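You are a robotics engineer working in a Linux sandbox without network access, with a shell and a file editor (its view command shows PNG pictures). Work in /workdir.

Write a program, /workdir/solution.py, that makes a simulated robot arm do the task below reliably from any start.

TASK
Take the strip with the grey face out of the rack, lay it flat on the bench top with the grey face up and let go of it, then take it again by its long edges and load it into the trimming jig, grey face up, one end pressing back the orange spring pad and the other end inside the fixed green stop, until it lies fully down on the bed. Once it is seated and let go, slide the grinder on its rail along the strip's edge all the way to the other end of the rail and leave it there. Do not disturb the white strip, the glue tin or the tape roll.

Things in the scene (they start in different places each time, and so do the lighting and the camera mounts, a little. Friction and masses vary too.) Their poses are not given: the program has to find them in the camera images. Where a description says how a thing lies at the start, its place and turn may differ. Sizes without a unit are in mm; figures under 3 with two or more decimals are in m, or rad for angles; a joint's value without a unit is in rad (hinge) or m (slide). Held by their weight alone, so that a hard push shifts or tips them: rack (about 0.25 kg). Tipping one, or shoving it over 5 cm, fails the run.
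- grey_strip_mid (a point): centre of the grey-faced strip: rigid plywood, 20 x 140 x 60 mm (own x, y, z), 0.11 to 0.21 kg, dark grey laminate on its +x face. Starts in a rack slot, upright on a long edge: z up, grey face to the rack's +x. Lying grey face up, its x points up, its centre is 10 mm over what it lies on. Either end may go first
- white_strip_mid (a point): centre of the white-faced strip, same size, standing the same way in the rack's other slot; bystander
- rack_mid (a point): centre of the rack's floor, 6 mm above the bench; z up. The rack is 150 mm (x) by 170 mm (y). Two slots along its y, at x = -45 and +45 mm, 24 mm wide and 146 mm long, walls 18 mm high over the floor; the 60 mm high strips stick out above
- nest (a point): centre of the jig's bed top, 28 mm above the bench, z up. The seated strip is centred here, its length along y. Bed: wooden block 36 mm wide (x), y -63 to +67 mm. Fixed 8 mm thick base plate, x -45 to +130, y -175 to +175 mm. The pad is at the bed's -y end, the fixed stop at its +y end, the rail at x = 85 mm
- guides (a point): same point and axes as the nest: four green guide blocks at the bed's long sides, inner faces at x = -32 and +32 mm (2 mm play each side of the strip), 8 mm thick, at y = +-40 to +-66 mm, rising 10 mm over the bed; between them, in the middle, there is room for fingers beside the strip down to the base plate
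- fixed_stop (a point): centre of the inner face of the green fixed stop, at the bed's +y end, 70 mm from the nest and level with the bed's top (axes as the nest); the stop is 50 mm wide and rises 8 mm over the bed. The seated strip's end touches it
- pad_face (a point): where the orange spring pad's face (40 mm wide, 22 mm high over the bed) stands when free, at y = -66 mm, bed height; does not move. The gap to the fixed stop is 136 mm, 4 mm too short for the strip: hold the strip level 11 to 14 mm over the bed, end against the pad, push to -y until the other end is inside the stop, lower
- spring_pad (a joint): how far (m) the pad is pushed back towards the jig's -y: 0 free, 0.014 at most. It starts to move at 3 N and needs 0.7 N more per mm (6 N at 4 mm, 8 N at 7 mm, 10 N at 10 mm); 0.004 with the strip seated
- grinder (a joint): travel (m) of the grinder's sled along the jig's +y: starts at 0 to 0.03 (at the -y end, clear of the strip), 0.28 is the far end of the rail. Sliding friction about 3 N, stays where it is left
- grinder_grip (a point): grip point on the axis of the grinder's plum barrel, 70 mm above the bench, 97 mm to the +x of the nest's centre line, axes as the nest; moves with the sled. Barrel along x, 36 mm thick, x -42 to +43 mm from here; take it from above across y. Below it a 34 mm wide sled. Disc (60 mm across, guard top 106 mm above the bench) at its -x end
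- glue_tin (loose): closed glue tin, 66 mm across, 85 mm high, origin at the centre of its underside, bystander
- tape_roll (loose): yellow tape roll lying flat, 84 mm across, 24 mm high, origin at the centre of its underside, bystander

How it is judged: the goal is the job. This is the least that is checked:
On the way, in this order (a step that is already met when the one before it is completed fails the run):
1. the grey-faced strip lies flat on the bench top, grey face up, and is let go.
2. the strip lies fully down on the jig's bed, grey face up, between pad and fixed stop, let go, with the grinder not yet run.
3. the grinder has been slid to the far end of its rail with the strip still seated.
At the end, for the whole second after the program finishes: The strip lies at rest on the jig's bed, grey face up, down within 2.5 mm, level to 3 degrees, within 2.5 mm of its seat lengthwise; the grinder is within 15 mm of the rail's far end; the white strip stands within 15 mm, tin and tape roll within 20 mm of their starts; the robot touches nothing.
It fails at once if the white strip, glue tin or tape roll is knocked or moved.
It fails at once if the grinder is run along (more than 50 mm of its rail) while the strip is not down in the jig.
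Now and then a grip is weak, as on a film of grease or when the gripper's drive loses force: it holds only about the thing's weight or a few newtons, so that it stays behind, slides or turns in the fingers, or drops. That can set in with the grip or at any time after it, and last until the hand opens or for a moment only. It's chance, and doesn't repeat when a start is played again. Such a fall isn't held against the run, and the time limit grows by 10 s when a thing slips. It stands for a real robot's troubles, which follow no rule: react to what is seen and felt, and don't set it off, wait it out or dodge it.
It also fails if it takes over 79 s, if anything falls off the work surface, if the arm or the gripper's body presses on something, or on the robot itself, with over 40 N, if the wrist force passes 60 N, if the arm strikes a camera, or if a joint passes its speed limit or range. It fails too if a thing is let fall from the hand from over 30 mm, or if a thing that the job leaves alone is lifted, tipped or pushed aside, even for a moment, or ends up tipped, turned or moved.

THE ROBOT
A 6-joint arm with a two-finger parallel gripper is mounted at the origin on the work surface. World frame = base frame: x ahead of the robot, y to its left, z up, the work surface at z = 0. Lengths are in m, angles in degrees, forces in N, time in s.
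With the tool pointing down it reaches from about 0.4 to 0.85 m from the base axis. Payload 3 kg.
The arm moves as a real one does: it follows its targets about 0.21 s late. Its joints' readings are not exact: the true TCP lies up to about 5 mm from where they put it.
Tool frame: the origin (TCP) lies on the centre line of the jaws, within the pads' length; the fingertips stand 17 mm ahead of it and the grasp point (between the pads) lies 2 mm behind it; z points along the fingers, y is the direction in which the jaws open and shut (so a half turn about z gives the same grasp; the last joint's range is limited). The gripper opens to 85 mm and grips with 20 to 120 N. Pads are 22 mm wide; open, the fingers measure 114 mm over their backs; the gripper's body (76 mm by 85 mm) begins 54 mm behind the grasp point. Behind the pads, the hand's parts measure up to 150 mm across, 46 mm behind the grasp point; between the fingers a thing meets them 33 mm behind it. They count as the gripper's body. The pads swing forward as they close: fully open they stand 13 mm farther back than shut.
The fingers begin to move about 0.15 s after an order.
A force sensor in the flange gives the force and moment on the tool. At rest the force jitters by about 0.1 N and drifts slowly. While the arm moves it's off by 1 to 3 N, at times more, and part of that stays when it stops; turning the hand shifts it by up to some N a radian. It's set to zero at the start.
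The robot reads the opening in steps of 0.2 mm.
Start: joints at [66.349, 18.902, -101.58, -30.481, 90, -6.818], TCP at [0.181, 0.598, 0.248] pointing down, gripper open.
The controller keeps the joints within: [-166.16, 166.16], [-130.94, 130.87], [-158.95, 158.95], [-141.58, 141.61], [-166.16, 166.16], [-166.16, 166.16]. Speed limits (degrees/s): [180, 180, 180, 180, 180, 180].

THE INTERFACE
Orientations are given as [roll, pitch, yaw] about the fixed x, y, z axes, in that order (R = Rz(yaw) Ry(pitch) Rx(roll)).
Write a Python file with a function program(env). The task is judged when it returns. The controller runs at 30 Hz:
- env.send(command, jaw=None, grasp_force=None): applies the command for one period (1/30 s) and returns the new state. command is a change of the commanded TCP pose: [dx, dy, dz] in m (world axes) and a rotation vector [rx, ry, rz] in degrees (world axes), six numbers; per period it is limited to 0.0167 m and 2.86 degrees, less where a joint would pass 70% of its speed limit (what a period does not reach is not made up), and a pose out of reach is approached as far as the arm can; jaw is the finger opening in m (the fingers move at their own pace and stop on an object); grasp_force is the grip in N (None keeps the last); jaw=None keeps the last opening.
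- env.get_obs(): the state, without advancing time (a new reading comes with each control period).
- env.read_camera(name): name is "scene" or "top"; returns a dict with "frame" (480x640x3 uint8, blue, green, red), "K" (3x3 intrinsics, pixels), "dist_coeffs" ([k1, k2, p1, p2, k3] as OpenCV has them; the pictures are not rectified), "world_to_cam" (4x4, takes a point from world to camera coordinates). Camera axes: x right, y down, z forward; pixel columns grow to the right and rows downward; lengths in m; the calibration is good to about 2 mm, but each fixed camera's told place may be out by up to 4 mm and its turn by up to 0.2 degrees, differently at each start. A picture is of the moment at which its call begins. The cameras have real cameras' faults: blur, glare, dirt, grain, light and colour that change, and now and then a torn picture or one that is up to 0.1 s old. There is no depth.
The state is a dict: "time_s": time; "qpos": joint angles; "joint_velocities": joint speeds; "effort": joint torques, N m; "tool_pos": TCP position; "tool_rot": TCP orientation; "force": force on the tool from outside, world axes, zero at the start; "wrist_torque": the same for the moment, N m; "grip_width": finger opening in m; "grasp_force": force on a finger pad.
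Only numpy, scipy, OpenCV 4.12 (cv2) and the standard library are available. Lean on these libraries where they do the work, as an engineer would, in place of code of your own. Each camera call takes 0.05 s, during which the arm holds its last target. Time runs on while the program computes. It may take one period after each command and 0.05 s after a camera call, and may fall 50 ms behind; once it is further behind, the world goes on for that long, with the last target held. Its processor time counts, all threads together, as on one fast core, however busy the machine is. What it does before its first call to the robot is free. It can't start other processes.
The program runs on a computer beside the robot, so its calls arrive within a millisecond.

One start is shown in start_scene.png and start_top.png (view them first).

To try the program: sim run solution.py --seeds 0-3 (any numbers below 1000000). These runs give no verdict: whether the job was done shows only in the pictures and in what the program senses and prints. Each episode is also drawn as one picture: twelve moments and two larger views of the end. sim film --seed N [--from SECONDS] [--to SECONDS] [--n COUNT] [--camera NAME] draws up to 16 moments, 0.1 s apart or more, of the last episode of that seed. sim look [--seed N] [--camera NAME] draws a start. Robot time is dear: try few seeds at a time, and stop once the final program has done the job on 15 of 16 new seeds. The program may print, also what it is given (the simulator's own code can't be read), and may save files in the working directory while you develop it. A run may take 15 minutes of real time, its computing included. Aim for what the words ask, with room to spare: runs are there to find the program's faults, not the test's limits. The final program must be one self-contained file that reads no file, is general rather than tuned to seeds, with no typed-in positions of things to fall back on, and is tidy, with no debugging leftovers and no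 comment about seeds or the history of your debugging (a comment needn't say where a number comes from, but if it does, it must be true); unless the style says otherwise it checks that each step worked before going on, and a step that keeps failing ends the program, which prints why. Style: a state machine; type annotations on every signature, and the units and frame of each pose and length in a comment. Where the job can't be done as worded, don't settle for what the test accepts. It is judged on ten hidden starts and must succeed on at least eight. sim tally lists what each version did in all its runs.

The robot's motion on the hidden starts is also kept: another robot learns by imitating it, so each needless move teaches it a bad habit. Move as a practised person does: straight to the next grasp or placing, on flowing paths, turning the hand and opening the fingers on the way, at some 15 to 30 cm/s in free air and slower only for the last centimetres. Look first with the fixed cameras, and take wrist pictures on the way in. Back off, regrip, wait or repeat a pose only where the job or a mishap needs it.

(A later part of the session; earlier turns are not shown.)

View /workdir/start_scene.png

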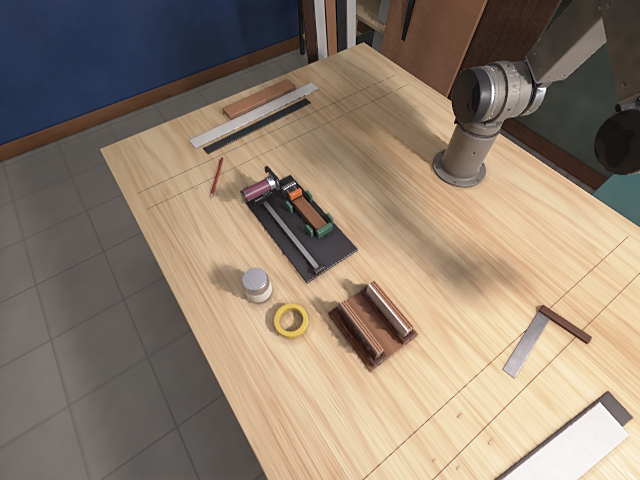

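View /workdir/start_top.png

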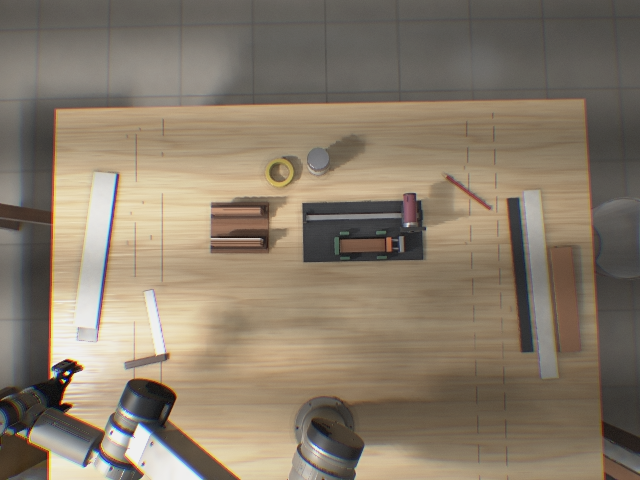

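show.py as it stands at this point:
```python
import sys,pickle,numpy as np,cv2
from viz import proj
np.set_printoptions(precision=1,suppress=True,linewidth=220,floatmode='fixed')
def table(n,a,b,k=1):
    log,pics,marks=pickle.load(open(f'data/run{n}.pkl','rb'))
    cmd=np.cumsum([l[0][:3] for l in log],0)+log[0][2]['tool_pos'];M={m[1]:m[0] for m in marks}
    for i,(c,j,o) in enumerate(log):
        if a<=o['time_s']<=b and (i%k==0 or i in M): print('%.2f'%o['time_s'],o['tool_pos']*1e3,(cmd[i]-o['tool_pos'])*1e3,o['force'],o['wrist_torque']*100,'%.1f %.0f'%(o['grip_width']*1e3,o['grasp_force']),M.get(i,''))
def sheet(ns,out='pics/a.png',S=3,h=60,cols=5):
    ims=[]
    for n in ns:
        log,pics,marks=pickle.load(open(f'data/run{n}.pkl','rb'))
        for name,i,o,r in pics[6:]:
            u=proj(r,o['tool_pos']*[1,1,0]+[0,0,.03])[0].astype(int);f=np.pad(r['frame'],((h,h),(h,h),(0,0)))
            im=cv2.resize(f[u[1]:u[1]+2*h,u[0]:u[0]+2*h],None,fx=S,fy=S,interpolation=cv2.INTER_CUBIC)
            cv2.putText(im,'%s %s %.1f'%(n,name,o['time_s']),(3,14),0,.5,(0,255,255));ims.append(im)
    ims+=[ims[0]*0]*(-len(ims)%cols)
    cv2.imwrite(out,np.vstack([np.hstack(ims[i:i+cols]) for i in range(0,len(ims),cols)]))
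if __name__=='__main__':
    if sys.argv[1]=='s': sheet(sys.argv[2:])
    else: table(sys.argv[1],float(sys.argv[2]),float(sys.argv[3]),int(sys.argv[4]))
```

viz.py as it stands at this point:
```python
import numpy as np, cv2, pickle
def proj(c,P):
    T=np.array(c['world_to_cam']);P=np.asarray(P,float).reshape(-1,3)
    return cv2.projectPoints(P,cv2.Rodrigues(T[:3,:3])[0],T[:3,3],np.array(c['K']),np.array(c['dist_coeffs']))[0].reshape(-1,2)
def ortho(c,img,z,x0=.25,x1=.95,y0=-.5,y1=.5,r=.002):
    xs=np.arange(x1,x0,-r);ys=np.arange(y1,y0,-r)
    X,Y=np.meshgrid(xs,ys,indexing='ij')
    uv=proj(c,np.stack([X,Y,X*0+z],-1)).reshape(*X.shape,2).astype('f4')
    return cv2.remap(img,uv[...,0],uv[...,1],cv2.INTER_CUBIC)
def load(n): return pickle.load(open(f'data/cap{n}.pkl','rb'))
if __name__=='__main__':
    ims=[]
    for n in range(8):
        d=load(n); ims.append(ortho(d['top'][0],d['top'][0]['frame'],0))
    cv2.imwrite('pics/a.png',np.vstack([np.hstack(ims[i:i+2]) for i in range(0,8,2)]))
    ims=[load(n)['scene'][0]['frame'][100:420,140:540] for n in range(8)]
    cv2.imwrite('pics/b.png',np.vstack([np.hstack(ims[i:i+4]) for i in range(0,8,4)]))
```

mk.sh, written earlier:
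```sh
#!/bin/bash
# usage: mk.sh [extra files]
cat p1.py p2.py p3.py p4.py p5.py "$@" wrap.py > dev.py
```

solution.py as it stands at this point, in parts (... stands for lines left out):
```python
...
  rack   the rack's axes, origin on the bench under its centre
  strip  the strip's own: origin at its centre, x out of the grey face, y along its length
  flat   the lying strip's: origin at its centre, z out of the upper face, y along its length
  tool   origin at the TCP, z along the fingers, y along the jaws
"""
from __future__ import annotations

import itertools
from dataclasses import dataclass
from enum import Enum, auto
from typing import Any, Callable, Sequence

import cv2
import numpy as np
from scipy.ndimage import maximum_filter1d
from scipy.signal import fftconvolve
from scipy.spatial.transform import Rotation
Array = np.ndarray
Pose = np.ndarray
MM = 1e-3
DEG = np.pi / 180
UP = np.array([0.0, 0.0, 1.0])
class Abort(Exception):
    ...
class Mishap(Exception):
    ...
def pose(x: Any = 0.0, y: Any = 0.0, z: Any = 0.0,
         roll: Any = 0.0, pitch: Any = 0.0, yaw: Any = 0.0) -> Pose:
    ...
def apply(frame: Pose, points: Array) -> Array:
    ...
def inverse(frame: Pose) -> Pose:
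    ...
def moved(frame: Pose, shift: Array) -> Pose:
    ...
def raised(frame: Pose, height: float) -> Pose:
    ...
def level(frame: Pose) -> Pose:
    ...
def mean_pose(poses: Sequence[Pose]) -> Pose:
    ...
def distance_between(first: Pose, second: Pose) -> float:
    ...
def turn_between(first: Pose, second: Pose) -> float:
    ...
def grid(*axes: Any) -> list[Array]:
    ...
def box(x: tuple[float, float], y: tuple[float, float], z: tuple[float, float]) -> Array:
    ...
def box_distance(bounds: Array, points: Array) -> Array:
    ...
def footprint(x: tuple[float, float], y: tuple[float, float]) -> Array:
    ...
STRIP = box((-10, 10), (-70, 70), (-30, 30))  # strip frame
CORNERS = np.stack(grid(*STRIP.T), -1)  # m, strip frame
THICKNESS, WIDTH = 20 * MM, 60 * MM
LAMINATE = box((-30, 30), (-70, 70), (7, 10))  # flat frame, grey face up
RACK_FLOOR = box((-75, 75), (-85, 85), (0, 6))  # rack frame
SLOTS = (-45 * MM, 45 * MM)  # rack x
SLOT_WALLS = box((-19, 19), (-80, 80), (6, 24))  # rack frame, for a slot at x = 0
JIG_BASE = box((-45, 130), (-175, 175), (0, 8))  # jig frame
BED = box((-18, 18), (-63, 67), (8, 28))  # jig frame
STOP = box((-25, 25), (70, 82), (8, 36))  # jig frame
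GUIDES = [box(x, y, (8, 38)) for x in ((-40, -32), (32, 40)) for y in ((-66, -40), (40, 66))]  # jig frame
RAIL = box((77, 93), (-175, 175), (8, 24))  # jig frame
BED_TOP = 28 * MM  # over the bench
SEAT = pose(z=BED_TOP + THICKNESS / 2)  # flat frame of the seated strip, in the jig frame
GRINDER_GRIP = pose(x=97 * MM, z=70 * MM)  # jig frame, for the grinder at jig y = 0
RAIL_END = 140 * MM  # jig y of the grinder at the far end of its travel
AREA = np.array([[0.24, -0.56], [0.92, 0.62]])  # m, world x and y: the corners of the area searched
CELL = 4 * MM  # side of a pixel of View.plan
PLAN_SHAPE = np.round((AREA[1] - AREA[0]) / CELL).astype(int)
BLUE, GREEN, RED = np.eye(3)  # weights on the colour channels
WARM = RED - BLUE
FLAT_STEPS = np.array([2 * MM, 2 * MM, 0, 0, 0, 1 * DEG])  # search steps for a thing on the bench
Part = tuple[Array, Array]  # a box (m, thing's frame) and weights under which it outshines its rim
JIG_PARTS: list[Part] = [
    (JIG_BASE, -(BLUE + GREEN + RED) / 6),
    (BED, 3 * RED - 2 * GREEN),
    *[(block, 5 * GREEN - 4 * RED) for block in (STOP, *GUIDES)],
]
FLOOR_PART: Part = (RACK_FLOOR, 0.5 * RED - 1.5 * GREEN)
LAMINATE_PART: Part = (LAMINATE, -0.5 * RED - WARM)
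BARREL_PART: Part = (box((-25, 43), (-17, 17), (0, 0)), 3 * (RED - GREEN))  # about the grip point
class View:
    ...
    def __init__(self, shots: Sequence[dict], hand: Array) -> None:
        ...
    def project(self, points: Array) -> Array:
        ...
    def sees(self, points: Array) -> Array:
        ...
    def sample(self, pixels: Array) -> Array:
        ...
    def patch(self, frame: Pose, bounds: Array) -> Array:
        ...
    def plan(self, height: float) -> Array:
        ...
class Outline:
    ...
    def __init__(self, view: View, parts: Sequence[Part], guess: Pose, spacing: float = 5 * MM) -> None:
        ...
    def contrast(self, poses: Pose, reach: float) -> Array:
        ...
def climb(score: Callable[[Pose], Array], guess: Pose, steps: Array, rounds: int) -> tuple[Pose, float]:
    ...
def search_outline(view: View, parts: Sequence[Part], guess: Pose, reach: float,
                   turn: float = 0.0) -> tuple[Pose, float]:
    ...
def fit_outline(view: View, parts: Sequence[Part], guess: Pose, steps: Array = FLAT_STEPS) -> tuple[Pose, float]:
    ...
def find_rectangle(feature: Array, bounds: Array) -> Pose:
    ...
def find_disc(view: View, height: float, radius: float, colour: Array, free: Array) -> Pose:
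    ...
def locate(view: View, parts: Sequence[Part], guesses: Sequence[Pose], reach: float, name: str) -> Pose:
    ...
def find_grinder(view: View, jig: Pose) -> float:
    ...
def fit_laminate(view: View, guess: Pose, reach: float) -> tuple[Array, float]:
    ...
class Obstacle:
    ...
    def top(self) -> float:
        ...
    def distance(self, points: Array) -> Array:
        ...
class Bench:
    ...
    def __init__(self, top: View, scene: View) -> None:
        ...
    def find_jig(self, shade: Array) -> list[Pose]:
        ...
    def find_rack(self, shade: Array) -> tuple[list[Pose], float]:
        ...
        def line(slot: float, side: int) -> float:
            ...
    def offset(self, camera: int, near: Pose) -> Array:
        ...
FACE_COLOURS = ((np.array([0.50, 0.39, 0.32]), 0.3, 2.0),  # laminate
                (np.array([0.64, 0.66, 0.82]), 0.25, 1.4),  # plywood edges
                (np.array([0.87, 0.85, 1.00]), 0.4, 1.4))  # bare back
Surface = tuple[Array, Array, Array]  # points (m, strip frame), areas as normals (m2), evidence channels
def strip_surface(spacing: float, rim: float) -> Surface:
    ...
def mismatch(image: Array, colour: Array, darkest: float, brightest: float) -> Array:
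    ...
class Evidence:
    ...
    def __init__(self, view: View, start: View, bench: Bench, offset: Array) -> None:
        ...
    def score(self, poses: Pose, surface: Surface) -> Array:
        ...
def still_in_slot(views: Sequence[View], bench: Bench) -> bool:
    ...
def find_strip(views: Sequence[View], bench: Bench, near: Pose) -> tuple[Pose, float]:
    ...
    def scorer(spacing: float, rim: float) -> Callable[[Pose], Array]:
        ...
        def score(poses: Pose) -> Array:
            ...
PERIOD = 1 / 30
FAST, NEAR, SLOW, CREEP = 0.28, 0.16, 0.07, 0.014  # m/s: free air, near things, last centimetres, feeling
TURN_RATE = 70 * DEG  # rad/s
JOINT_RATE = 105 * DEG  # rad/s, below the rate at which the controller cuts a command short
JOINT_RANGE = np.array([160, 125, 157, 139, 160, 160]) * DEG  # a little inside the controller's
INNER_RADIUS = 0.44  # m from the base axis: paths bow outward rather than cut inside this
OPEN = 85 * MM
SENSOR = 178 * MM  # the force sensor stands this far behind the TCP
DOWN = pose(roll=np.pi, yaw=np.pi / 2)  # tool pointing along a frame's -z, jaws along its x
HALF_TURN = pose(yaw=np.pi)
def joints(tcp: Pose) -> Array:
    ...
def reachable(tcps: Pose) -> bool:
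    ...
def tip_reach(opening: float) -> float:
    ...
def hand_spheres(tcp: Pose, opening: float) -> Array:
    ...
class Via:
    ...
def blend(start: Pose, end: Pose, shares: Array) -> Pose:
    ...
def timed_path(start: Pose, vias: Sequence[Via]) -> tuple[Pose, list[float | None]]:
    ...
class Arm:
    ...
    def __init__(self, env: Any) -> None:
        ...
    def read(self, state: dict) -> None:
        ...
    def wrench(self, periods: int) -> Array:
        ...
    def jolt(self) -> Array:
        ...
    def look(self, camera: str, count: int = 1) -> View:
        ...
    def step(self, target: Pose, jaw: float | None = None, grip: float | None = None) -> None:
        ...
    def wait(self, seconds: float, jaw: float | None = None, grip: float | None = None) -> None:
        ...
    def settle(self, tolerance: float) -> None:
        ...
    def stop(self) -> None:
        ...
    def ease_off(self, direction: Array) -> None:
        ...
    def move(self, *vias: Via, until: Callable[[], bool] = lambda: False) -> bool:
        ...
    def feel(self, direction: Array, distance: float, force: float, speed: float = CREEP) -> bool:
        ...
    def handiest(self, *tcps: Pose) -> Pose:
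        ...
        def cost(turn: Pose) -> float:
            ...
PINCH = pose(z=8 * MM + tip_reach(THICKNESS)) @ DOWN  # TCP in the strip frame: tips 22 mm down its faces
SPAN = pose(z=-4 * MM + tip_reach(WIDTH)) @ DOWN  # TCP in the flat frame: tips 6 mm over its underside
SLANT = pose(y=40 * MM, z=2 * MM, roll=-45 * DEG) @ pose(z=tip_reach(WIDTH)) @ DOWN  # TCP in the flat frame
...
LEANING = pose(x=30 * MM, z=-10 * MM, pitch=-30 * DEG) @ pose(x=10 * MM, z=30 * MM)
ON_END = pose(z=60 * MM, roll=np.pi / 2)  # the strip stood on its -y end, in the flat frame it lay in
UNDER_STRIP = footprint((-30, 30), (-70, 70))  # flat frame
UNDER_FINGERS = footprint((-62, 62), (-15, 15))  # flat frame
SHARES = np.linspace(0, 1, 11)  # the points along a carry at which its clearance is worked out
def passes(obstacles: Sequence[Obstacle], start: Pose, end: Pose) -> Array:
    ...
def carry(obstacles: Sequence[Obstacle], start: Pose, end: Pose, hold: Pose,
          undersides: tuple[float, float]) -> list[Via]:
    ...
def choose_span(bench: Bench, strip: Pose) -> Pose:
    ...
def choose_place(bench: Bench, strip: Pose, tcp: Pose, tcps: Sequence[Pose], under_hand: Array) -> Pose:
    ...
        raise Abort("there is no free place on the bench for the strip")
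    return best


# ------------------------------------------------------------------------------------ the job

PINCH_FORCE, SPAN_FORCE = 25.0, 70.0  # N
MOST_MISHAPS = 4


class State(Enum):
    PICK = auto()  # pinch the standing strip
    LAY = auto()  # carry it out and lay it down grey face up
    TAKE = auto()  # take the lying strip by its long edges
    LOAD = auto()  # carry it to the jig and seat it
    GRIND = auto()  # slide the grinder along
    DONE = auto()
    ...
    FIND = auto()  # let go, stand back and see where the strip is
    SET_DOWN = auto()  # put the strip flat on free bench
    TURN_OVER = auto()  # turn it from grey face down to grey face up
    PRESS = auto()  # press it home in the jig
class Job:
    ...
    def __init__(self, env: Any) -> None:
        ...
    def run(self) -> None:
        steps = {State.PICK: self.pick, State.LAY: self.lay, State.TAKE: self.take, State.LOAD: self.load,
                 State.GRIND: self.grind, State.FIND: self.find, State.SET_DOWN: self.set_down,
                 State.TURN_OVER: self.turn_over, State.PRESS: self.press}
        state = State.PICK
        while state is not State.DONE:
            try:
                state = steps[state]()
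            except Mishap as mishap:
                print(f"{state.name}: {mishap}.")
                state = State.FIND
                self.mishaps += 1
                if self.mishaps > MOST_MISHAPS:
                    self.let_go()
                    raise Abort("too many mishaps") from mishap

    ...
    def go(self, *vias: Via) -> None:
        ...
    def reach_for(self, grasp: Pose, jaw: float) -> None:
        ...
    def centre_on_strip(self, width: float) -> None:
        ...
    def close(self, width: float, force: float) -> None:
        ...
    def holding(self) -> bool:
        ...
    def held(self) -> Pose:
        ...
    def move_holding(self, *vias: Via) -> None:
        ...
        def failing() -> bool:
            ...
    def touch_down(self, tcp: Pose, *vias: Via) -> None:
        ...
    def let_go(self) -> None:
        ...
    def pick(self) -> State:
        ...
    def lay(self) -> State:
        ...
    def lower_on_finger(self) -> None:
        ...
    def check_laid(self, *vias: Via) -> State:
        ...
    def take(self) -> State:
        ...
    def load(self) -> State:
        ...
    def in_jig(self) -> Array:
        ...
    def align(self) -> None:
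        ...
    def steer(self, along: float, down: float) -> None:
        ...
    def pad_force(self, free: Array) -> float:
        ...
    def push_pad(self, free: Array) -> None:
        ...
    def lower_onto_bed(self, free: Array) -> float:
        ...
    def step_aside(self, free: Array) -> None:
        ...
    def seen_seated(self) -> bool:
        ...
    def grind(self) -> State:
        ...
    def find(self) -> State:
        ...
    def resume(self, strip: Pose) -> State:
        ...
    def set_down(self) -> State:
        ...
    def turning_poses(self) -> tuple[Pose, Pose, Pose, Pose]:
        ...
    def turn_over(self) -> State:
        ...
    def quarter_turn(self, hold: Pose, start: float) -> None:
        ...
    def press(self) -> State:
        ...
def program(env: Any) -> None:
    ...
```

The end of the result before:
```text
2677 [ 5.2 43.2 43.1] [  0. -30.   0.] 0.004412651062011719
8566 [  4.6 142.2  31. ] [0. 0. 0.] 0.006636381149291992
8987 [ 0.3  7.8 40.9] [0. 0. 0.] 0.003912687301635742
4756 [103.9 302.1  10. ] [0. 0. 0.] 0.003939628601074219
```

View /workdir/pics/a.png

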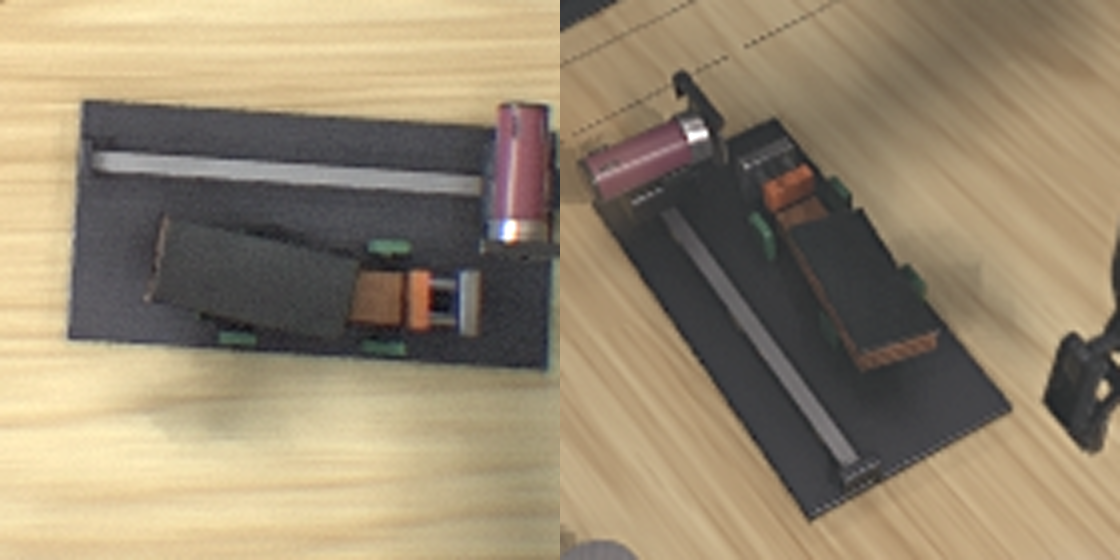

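```bash
cd /workdir && python3 - <<'E'
s=open('solution.py').read()
def rep(a,b):
    global s
    assert s.count(a)==1,a
    s=s.replace(a,b)
rep('''        state = State.PICK
        while state is not State.DONE:
            try:
''','''        state, visits = State.PICK, Counter()
        while state is not State.DONE:
            visits[state] += 1
            if visits[state] > MOST_VISITS:
                raise Abort(f"{state.name} keeps coming round without the job getting on")
            try:
''')
rep("MOST_MISHAPS = 4\n","MOST_MISHAPS, MOST_VISITS = 4, 7  # in a run, and to any one state\n")
rep("import itertools\n","import itertools\nfrom collections import Counter\n")
open('solution.py','w').write(s)
E
./mk.sh inj2.py && sim run dev.py --seeds 21 | grep -v drawn
```

```text
seed 21: ran (31.1 s, 0.2 s of it while the program computed)
  peaks (forces smoothed over 0.04 s; joint_speed as a share of its limit): {'wrist_N': 29.54, 'joint_speed': 0.49}
  printed:
     4.1 centred [3. 0. 0.]
    LAY: the grip is weak or the strip struck something.
     9.4 feel True 11.8 52.6
     11.2 laid [-1.2 -1.8  0.   0.   0.   0.4] 0.3818
     15.0 al [-5.5  2.7  0. ] 0.4985
     16.3 bed [-0.2 -4.7 48.7] 9.1692
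    LOAD: the strip came down on a guide or the stop.
     19.5 bed [-0.4 -6.1 38.8] 9.5622
     21.8 seat True [ 0.1 -1.6  0. ] 0.3714
     25.6 feel False 9.4 70.5
    GRIND: the grinder was not felt to reach the end of its rail.
     28.8 feel True 0.1 71.5
    Done: the strip is seated and the grinder is at the far end of its rail.
    log 2677 pick@0.0 centre_on_strip@3.4 close@4.1 lay@4.3 find@4.5 pick@5.2 centre_on_strip@5.7 close@6.1 lay@6.5 lower_on_finger@9.4 check_laid@10.3 take@11.2 close@12.4 load@12.8 align@14.9 push_pad@15.0 lower_onto_bed@15.9 step_aside@16.3 push_pad@17.3 lower_onto_bed@18.1 grind@19.8 seen_seated@21.8
1 run
```

```bash
cd /workdir && echo "_PLANS=[('lay',0.6)]" > plan.py && ./mk.sh inject.py plan.py && sim run dev.py --seeds 22 | grep -v drawn;  echo "_PLANS=[('lay',0.85)]" > plan.py && ./mk.sh inject.py plan.py && sim run dev.py --seeds 23 | grep -v drawn
```

```text
seed 22: ran (9.53 s, 1.17 s of it while the program computed)
  peaks (forces smoothed over 0.04 s; joint_speed as a share of its limit): {'wrist_N': 14.55, 'joint_speed': 0.22}
  printed:
    inject ('lay', 0.6)
     3.7 centred [5.4 0.  0. ]
    LAY: the strip slipped out of the fingers.
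     7.0 found [459.  271.3  84.1  -3.2 -11.1 -18.5] 0.8605
     7.0 resume TAKE [381.5 278.5  10.    0.    0.    8.4] True True
    Stopped: there is no room for the fingers round the strip.
    log 9423 pick@0.0 centre_on_strip@3.1 close@3.7 lay@4.0 find@5.0 let_go@5.0 resume@7.0 take@7.0
1 run
seed 23: ran (63.34 s, 2.17 s of it while the program computed)
  peaks (forces smoothed over 0.04 s; joint_speed as a share of its limit): {'wrist_N': 29.04, 'joint_speed': 0.57}
  printed:
    inject ('lay', 0.85)
     3.9 centred [ 3.4 -0.   0. ]
    LAY: the strip slipped out of the fingers.
     7.7 found [580.3 291.4  74.9   0.4 -23.7  -1.1] 0.4882
     7.7 resume PICK [584.8 263.   41.7   0.    0.  178.3] True False
     12.0 centred [3.4 0.  0. ]
     14.8 feel True 4.9 59.7
    LAY: the strip is not lying grey face up where it was laid.
     19.3 found [ 460.7  -18.9   21.9   -0.     0.  -180. ] 0.8868
     19.3 resume TAKE [458.5 -16.9  10.    0.    0.  174.1] False True
     25.3 feel True 11.7 19.0
     30.8 feel True 12.3 117.3
     36.8 feel True 11.2 21.4
     38.4 laid [ 1.9 -0.4  0.   0.   0.  -0.3] 0.4514
     42.6 al [-0.1  6.8  0. ] 0.5085
     43.2 bed [ 0.9  5.2 54. ] 5.934
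    LOAD: the strip came down on a guide or the stop.
     45.6 bed [-0.5 -0.9 44.5] 10.4833
    LOAD: the strip came down on a guide or the stop.
    LOAD: the grip is weak or the strip struck something.
     46.7 feel True 0.9 58.3
     48.8 found [ 398.7 -305.3   47.8   -0.    -0.4 -179.5] 0.7683
     48.8 resume PRESS [ 395.2 -306.8   38.5    1.     2.  -178.9] True False
     53.0 feel True 10.7 67.5
     55.3 feel True 11.6 67.2
     61.1 feel True 12.9 70.6
    Done: the strip is seated and the grinder is at the far end of its rail.
    log 6340 pick@0.0 centre_on_strip@3.2 close@3.9 lay@4.1 find@5.4 let_go@5.4 resume@7.7 pick@7.7 centre_on_strip@11.4 close@12.0 lay@12.3 lower_on_finger@14.8 check_laid@15.7 find@16.9 let_go@16.9 resume@19.3 take@19.3 close@22.5 set_down@22.8 turn_over@25.6 quarter_turn@26.9 close@27.3 quarter_turn@32.9 close@33.3 check_laid@37.2 take@38.4 close@39.6 load@40.0 align@42.4 push_pad@42.6 lower_onto_bed@43.2 step_aside@43.2 push_pad@44.3 lower_onto_bed@45.0 step_aside@45.6 find@46.4 let_go@46.4 resume@48.8 press@48.8 grind@55.3
1 run
```

```bash
cd /workdir && python3 show.py 6340 42.2 47.2 2; python3 show.py 6340 14.3 16 3; cat > crop.py <<'E'
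import pickle,cv2,numpy as np,sys
from viz import proj
ims=[]
for spec in sys.argv[1:]:
    n,t,x,y=spec.split(',');log,pics,marks=pickle.load(open(f'data/run{n}.pkl','rb'))
    for cam in('top','scene'):
        p=min([p for p in pics if p[0]==cam],key=lambda p:abs(p[2]['time_s']-float(t)))
        u=proj(p[3],np.array([float(x),float(y),.02]))[0].astype(int);f=np.pad(p[3]['frame'],((70,70),(70,70),(0,0)))
        ims.append(cv2.resize(cv2.convertScaleAbs(f[u[1]:u[1]+140,u[0]:u[0]+140],alpha=1.4),None,fx=3,fy=3,interpolation=cv2.INTER_CUBIC))
ims+=[ims[0]*0]*(-len(ims)%4)
cv2.imwrite('pics/a.png',np.vstack([np.hstack(ims[i:i+4]) for i in range(0,len(ims),4)]))
E
python3 crop.py 9423,7,.40,.28 6340,7.7,.58,.27 6340,42.4,.4,-.3 6340,48.8,.4,-.3
```

View /workdir/pics/a.png

```text
42.22 [ 396.3 -284.1   66.7] [ 0.2 -4.5 -4.7] [-1.4  2.4 -1.4] [-6.4  2.1 -8.1] 57.8 79 
42.28 [ 395.7 -285.3   64.1] [ 0.8 -3.3 -2.3] [-1.4  1.8 -1.3] [-2.2  3.4 -6.5] 57.8 79 
42.35 [ 396.0 -286.6   63.3] [ 0.5 -2.0 -1.5] [-0.7  2.5  0.1] [ -7.5   5.5 -10.2] 57.8 79 
42.42 [ 396.4 -287.4   63.1] [ 0.1 -1.2 -1.2] [-1.8  3.5  6.5] [ 11.3  40.1 -10.9] 57.8 80 
42.60 [ 396.9 -288.3   63.0] [-0.4 -1.4 -1.2] [-2.4  5.2 13.4] [ 39.3  76.2 -12.6] 57.8 81 push_pad
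42.63 [ 396.9 -288.4   63.0] [-0.5 -2.5 -1.3] [-2.7  5.4 13.7] [ 43.1  76.0 -13.2] 57.8 81 
42.70 [ 397.0 -288.8   63.0] [-0.7 -4.5 -1.5] [-2.3  5.5 13.0] [ 46.5  68.0 -13.2] 57.8 81 
42.77 [ 397.2 -289.8   63.0] [-1.0 -5.8 -1.8] [-2.1  5.1  9.2] [ 40.5  40.7 -12.8] 57.8 80 
42.83 [ 397.2 -291.6   63.1] [-1.1 -6.4 -2.1] [-1.7  4.1  6.0] [ 27.7  27.2 -11.9] 57.8 80 
42.90 [ 397.3 -293.7   63.2] [-1.3 -6.6 -2.4] [-1.6  4.5  2.2] [ 13.2  14.1 -12.8] 57.8 79 
42.97 [ 397.4 -296.1   63.3] [-1.4 -6.5 -2.7] [-1.4  1.8 -0.3] [ 0.5  1.2 -9.2] 57.8 79 
43.03 [ 397.3 -298.4   63.1] [-1.4 -6.5 -2.7] [-1.5  5.4  9.5] [ 43.5  37.8 -12.8] 57.8 80 
43.10 [ 397.4 -300.8   63.1] [-1.4 -6.5 -2.9] [-1.2  5.0 10.7] [ 47.7  43.5 -13.1] 57.8 80 
43.17 [ 397.4 -303.1   63.1] [-1.5 -5.5 -3.0] [-1.7 10.2 16.6] [134.4  69.1 -22.5] 57.8 81 
43.23 [ 397.5 -305.1   62.9] [-1.6 -3.9  0.7] [0.3 5.7 3.8] [ 93.7 -17.5  -0.8] 57.8 80 lower_onto_bed
43.27 [ 397.6 -305.5   62.5] [-1.7 -3.5  1.1] [1.2 9.0 4.7] [144.4 -37.4  -2.8] 57.8 80 step_aside
43.30 [ 397.6 -305.9   62.3] [-1.7 -3.2  1.3] [2.9 9.5 6.0] [158.2 -59.7  -3.1] 57.8 80 
43.37 [ 397.6 -306.4   61.9] [-1.7 -2.7  1.8] [ 5.6 10.3  8.1] [ 176.4 -102.5    3.4] 57.8 80 
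43.43 [ 397.6 -306.6   61.6] [-1.6 -2.4  2.9] [ 6.9 10.3 10.2] [ 184.3 -128.8    7.1] 57.8 80 
43.50 [ 397.6 -306.7   61.4] [-1.4 -1.8  4.3] [8.7 9.0 7.3] [ 161.8 -173.1   10.7] 57.8 80 
43.57 [ 397.4 -306.5   61.6] [-0.8 -0.5  5.0] [11.1  6.6 -0.1] [ 105.4 -247.6   40.7] 57.8 79 
43.63 [ 397.4 -306.3   62.1] [-0.0  1.5  4.2] [11.5  7.9 -3.8] [ 119.9 -255.1   39.7] 57.8 79 
43.70 [ 397.4 -306.3   62.8] [0.9 4.2 2.4] [ 9.3  8.8 -4.2] [ 138.3 -212.4   28.3] 57.8 79 
43.77 [ 397.5 -306.5   63.3] [1.7 7.1 0.5] [ 5.2  8.3 -3.3] [ 130.4 -124.5   10.1] 57.8 79 
43.83 [ 397.7 -306.2   63.3] [ 2.3  9.0 -0.6] [ 1.7  7.0 -3.4] [ 98.9 -59.5  -0.2] 57.8 79 
43.90 [ 398.4 -305.2   63.3] [ 2.0  9.3 -1.2] [-1.8  6.3 -1.7] [ 87.2  21.7 -21.8] 57.8 79 
43.97 [ 399.0 -303.0   63.2] [ 1.6  7.6 -1.3] [-2.2  5.2 -1.6] [ 59.6  18.0 -17.1] 57.8 79 
44.03 [ 399.7 -301.4   63.6] [ 0.9  6.0 -1.8] [-1.4  1.8 -1.5] [-4.0 -0.6 -5.4] 57.8 79 
44.10 [ 400.2 -299.6   63.7] [ 0.4  4.3 -1.9] [-1.5  1.4 -1.2] [-0.3 -0.4 -5.0] 57.8 79 
44.17 [ 400.6 -298.2   63.6] [ 0.0  2.9 -1.8] [-0.8  1.3 -1.2] [-1.2  0.2 -3.7] 57.8 79 
44.23 [ 400.8 -297.2   63.6] [-0.2  1.9 -1.8] [-1.4  1.3 -1.7] [-0.8 -1.1 -3.8] 57.8 79 
44.30 [ 400.9 -296.6   63.5] [-0.3  1.2 -1.7] [-1.5  1.0 -2.0] [-2.1  0.2 -4.0] 57.8 79 
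44.37 [ 401.0 -296.1   63.5] [-0.5 -0.4 -1.7] [-0.8  1.4 -1.9] [-2.0 -0.8 -4.7] 57.8 79 push_pad
44.43 [ 401.0 -296.0   63.5] [-0.7 -2.9 -1.9] [-1.1  1.3 -0.8] [-1.7 -1.4 -5.2] 57.8 79 
44.50 [ 400.8 -295.8   62.8] [-0.5 -5.4 -1.5] [-0.8  1.5 -1.3] [-2.6 -1.1 -5.8] 57.8 79 
44.57 [ 400.6 -295.6   62.0] [-0.1 -7.9 -0.9] [-1.2  2.1 -1.8] [-2.1 -0.8 -6.0] 57.8 79 
44.63 [ 400.3 -295.3   61.2] [  0.3 -10.5  -0.2] [-2.2  3.0 -2.9] [ 7.6 11.3 -6.7] 57.8 79 
44.70 [ 401.1 -297.2   61.5] [ -0.4 -11.0  -0.8] [-0.9  2.8 -1.9] [ 0.8 -0.8 -7.8] 57.8 79 
44.77 [ 401.6 -300.3   61.9] [ -1.2 -10.2  -1.3] [-1.4  2.5 -1.6] [  2.5  24.6 -16.0] 57.8 79 
44.83 [ 401.5 -303.0   61.5] [-1.4 -9.5 -1.2] [ 0.0  5.8 -1.2] [ 66.7  -8.5 -12.3] 57.8 79 
44.90 [ 401.2 -305.7   61.2] [-1.2 -7.9 -1.0] [ 0.2  7.3 -0.9] [101.9 -16.0 -13.8] 57.8 79 
44.97 [ 401.0 -308.0   60.9] [-0.8 -6.2 -1.0] [-0.4  9.6 -1.3] [129.8 -18.2 -14.4] 57.8 79 
45.00 [ 400.9 -308.9   60.8] [-0.6 -5.3 -1.3] [ 0.2  9.7 -0.8] [140.9 -19.0 -14.7] 57.8 79 lower_onto_bed
45.03 [ 400.8 -309.7   60.7] [-0.5 -4.6 -1.5] [-0.2 10.2 -0.5] [149.7 -18.0 -15.9] 57.8 79 
45.10 [ 400.7 -310.7   60.4] [-0.2 -3.5 -1.9] [-1.2 11.6 -0.8] [160.0  -5.0 -22.0] 57.8 79 
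45.17 [ 400.7 -311.3   59.8] [-0.1 -2.9 -2.0] [-0.9 11.4 -0.2] [167.0   2.2 -23.2] 57.8 79 
45.23 [ 400.6 -311.5   58.9] [ 0.1 -2.8 -1.9] [-0.7 11.6  0.6] [168.0   2.3 -22.7] 57.8 79 
45.30 [ 400.4 -311.4   57.9] [ 0.4 -2.8 -1.6] [-0.8 11.6 -0.2] [165.9   0.1 -24.2] 57.8 79 
45.37 [ 400.2 -311.2   56.7] [ 0.8 -3.0 -1.2] [-0.9 11.2  0.2] [162.0   0.0 -23.9] 57.8 79 
45.43 [ 400.0 -311.0   55.5] [ 1.2 -3.3 -0.7] [-1.0 11.0 -0.0] [157.3  -2.5 -23.1] 57.8 79 
45.50 [ 399.8 -310.8   54.3] [ 1.6 -3.5 -0.2] [-1.4 11.2  0.1] [153.9  -1.8 -21.8] 57.8 79 
45.57 [ 399.8 -310.9   53.6] [ 1.7 -3.4 -0.2] [-3.8 11.5  2.4] [161.8  46.4 -38.8] 57.8 79 
45.63 [ 400.3 -311.3   53.4] [ 1.3 -3.0  0.6] [-5.8 13.5 11.9] [199.4  66.7 -38.1] 57.8 81 
45.67 [ 400.5 -311.5   53.3] [ 1.1 -2.7  0.7] [-6.3 14.5 15.9] [216.7  74.6 -38.9] 57.8 81 step_aside
45.70 [ 400.7 -311.7   53.3] [ 0.9 -2.5  0.7] [-6.1 14.7 17.3] [223.1  78.0 -39.0] 57.8 81 
45.77 [ 400.8 -311.9   53.3] [ 0.7 -2.3  0.8] [-6.5 15.2 17.8] [231.4  81.1 -39.3] 57.8 81 
45.83 [ 400.9 -312.0   53.3] [ 0.7 -2.2  1.6] [-6.3 14.8 16.8] [229.3  78.0 -39.8] 57.8 81 
45.90 [ 400.9 -311.9   53.3] [ 0.7 -1.6  3.2] [-6.4 15.4 16.6] [229.8  79.3 -39.5] 57.8 81 
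45.97 [ 400.9 -312.0   53.3] [ 0.6 -0.0  5.0] [-6.1 14.8 16.8] [228.7  79.3 -39.4] 57.8 81 
46.03 [ 400.9 -311.9   53.3] [0.4 2.5 6.2] [-6.4 15.1 16.7] [228.1  78.0 -39.1] 57.8 81 
46.10 [ 401.1 -312.2   54.2] [0.0 5.9 6.0] [-2.9 11.9 -2.1] [185.8  29.2 -35.5] 57.8 79 
46.17 [ 401.4 -312.4   55.8] [-0.4  9.5  4.9] [-0.2 11.3 -3.1] [187.5  -7.8 -24.0] 57.8 79 
46.23 [ 400.9 -311.5   56.9] [-0.1 11.6  4.2] [ 0.1 11.1 -3.2] [176.5 -28.6 -12.7] 57.8 79 
46.30 [ 400.4 -309.0   57.5] [ 0.3 11.7  4.0] [ 0.1  9.7 -2.9] [142.9 -27.9 -10.7] 57.8 79 
46.37 [ 399.9 -306.5   57.9] [ 0.8 10.5  3.9] [ 1.1 -6.9 -1.6] [-185.6  -46.5  -48.4] 57.8 79 
46.43 [ 399.1 -306.0   59.1] [ 0.8 -0.5 -1.3] [  5.3 -17.9  -3.2] [-407.2 -122.0  -59.1] 57.8 79 
46.47 [ 399.0 -305.9   59.5] [ 0.9 -0.6 -2.3] [  3.8 -16.3  -3.2] [-370.0  -97.5  -54.5] 57.8 79 let_go
46.50 [ 399.0 -305.9   59.6] [ 0.9 -0.5 -3.1] [  1.2 -13.6  -4.5] [-311.4  -46.4  -48.8] 57.8 79 
46.57 [ 399.1 -305.9   59.6] [ 0.8 -0.5 -4.4] [-2.1 -7.4 -1.7] [-199.4   25.7  -34.6] 57.8 79 
46.63 [ 399.2 -306.1   58.9] [ 0.7 -0.4 -5.0] [ -1.9 -12.6   2.2] [-286.2   15.7  -28.9] 57.8 79 
46.70 [ 399.1 -306.1   57.7] [ 0.8 -0.4  1.8] [ -0.3 -16.8   2.4] [-364.8  -19.3  -50.3] 57.8 79 feel
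46.77 [ 399.1 -306.1   57.5] [ 0.8 -0.4  2.0] [  2.1 -16.8   0.0] [-358.9  -60.5  -61.2] 57.8 79 
46.83 [ 399.1 -306.0   57.4] [ 0.8 -0.4  2.0] [  0.2 -11.2  -3.2] [-264.7  -23.5  -55.2] 59.3 29 
46.90 [ 399.2 -305.7   57.3] [ 0.7 -0.7  2.1] [-1.4  1.5  1.2] [-4.0 -2.6 -7.1] 68.3 0 
46.97 [ 398.7 -305.3   56.6] [ 1.2 -1.2  2.8] [-0.9  1.7  0.0] [-1.9 -1.0 -7.1] 77.3 0 
47.03 [ 398.8 -305.2   57.0] [ 1.1 -1.3  2.9] [-1.4  1.9  0.6] [-0.4  0.9 -5.8] 83.8 0 
47.10 [ 399.2 -305.0   57.8] [ 0.7 -1.4  4.8] [-1.4  1.7 -0.1] [-1.5 -1.2 -6.7] 84.0 0 
47.17 [ 399.3 -305.3   58.8] [ 0.6 -1.2 10.4] [-1.4  1.8 -0.7] [-1.3 -0.5 -5.4] 84.0 0 
14.34 [449.4 -17.3  65.2] [-0.7 -2.7 -2.9] [-2.0  2.6 -4.9] [ -9.1 -64.2  -6.0] 19.5 27 
14.44 [448.4 -18.6  63.8] [ 0.3 -1.4 -1.9] [-1.8  2.3 -4.7] [ -8.0 -65.0  -5.7] 19.5 27 
14.54 [447.9 -19.1  62.9] [ 0.8 -0.9 -2.4] [-1.9  2.2 -4.6] [ -8.4 -63.2  -6.0] 19.5 27 
14.64 [447.4 -19.3  61.7] [ 1.3 -0.7 -2.6] [-2.4  2.8 -3.9] [ -7.6 -63.9  -5.8] 19.5 27 
14.74 [446.7 -19.3  60.4] [ 2.0 -0.7 -2.7] [-2.0  2.4 -2.7] [-11.9 -51.7  -6.3] 19.5 27 
14.84 [447.5 -19.6  59.5] [ 1.9 -0.4  0.2] [-3.1  3.1  2.8] [-30.7  56.1 -27.6] 19.5 31 lower_on_finger
14.94 [448.0 -19.7  59.5] [ 3.9 -0.3 -1.9] [-2.6  2.3  2.8] [-42.2  29.9 -11.0] 19.5 30 
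15.04 [447.9 -19.7  58.1] [ 6.3 -0.3 -2.7] [-3.8  0.1 -1.7] [-27.5 -13.2   6.5] 26.1 1 
15.14 [450.7 -20.2  57.0] [ 5.7  0.1 -4.2] [-2.1  2.5 -2.4] [ -7.1 -48.0  -6.6] 33.2 0 
15.24 [453.3 -20.6  55.3] [ 5.1  0.6 -5.1] [-2.2  2.2 -2.6] [ -6.3 -46.4  -6.0] 40.6 0 
15.34 [455.7 -21.0  53.0] [ 4.6  1.0 -5.9] [-2.3  2.4 -2.3] [ -6.7 -49.1  -6.2] 47.8 0 
15.44 [457.9 -21.4  50.4] [ 4.2  1.4 -6.6] [-2.8  2.1 -1.9] [ -8.1 -51.5  -5.7] 54.9 0 
15.54 [459.9 -21.8  47.5] [ 1.9  1.7 -6.2] [-1.8  2.8 -2.8] [ -8.1 -54.4  -6.2] 62.1 0 
15.64 [461.1 -21.9  44.6] [-0.5  1.9 -5.6] [-2.0  2.3 -3.3] [ -8.1 -55.7  -6.2] 69.5 0 
15.74 [462.0 -22.1  42.7] [-1.5  2.1 -3.7] [-2.8  2.1 -2.2] [ -6.3 -47.1  -4.7] 76.7 0 check_laid
15.84 [462.9 -21.7  41.8] [-1.4  1.7 -2.2] [-2.0  1.9 -2.1] [ -5.2 -47.7  -5.2] 83.8 0 
15.94 [463.0 -21.0  41.3] [ 1.2  0.9 -0.1] [-2.4  1.7 -2.3] [ -4.5 -46.2  -4.9] 85.0 0
```

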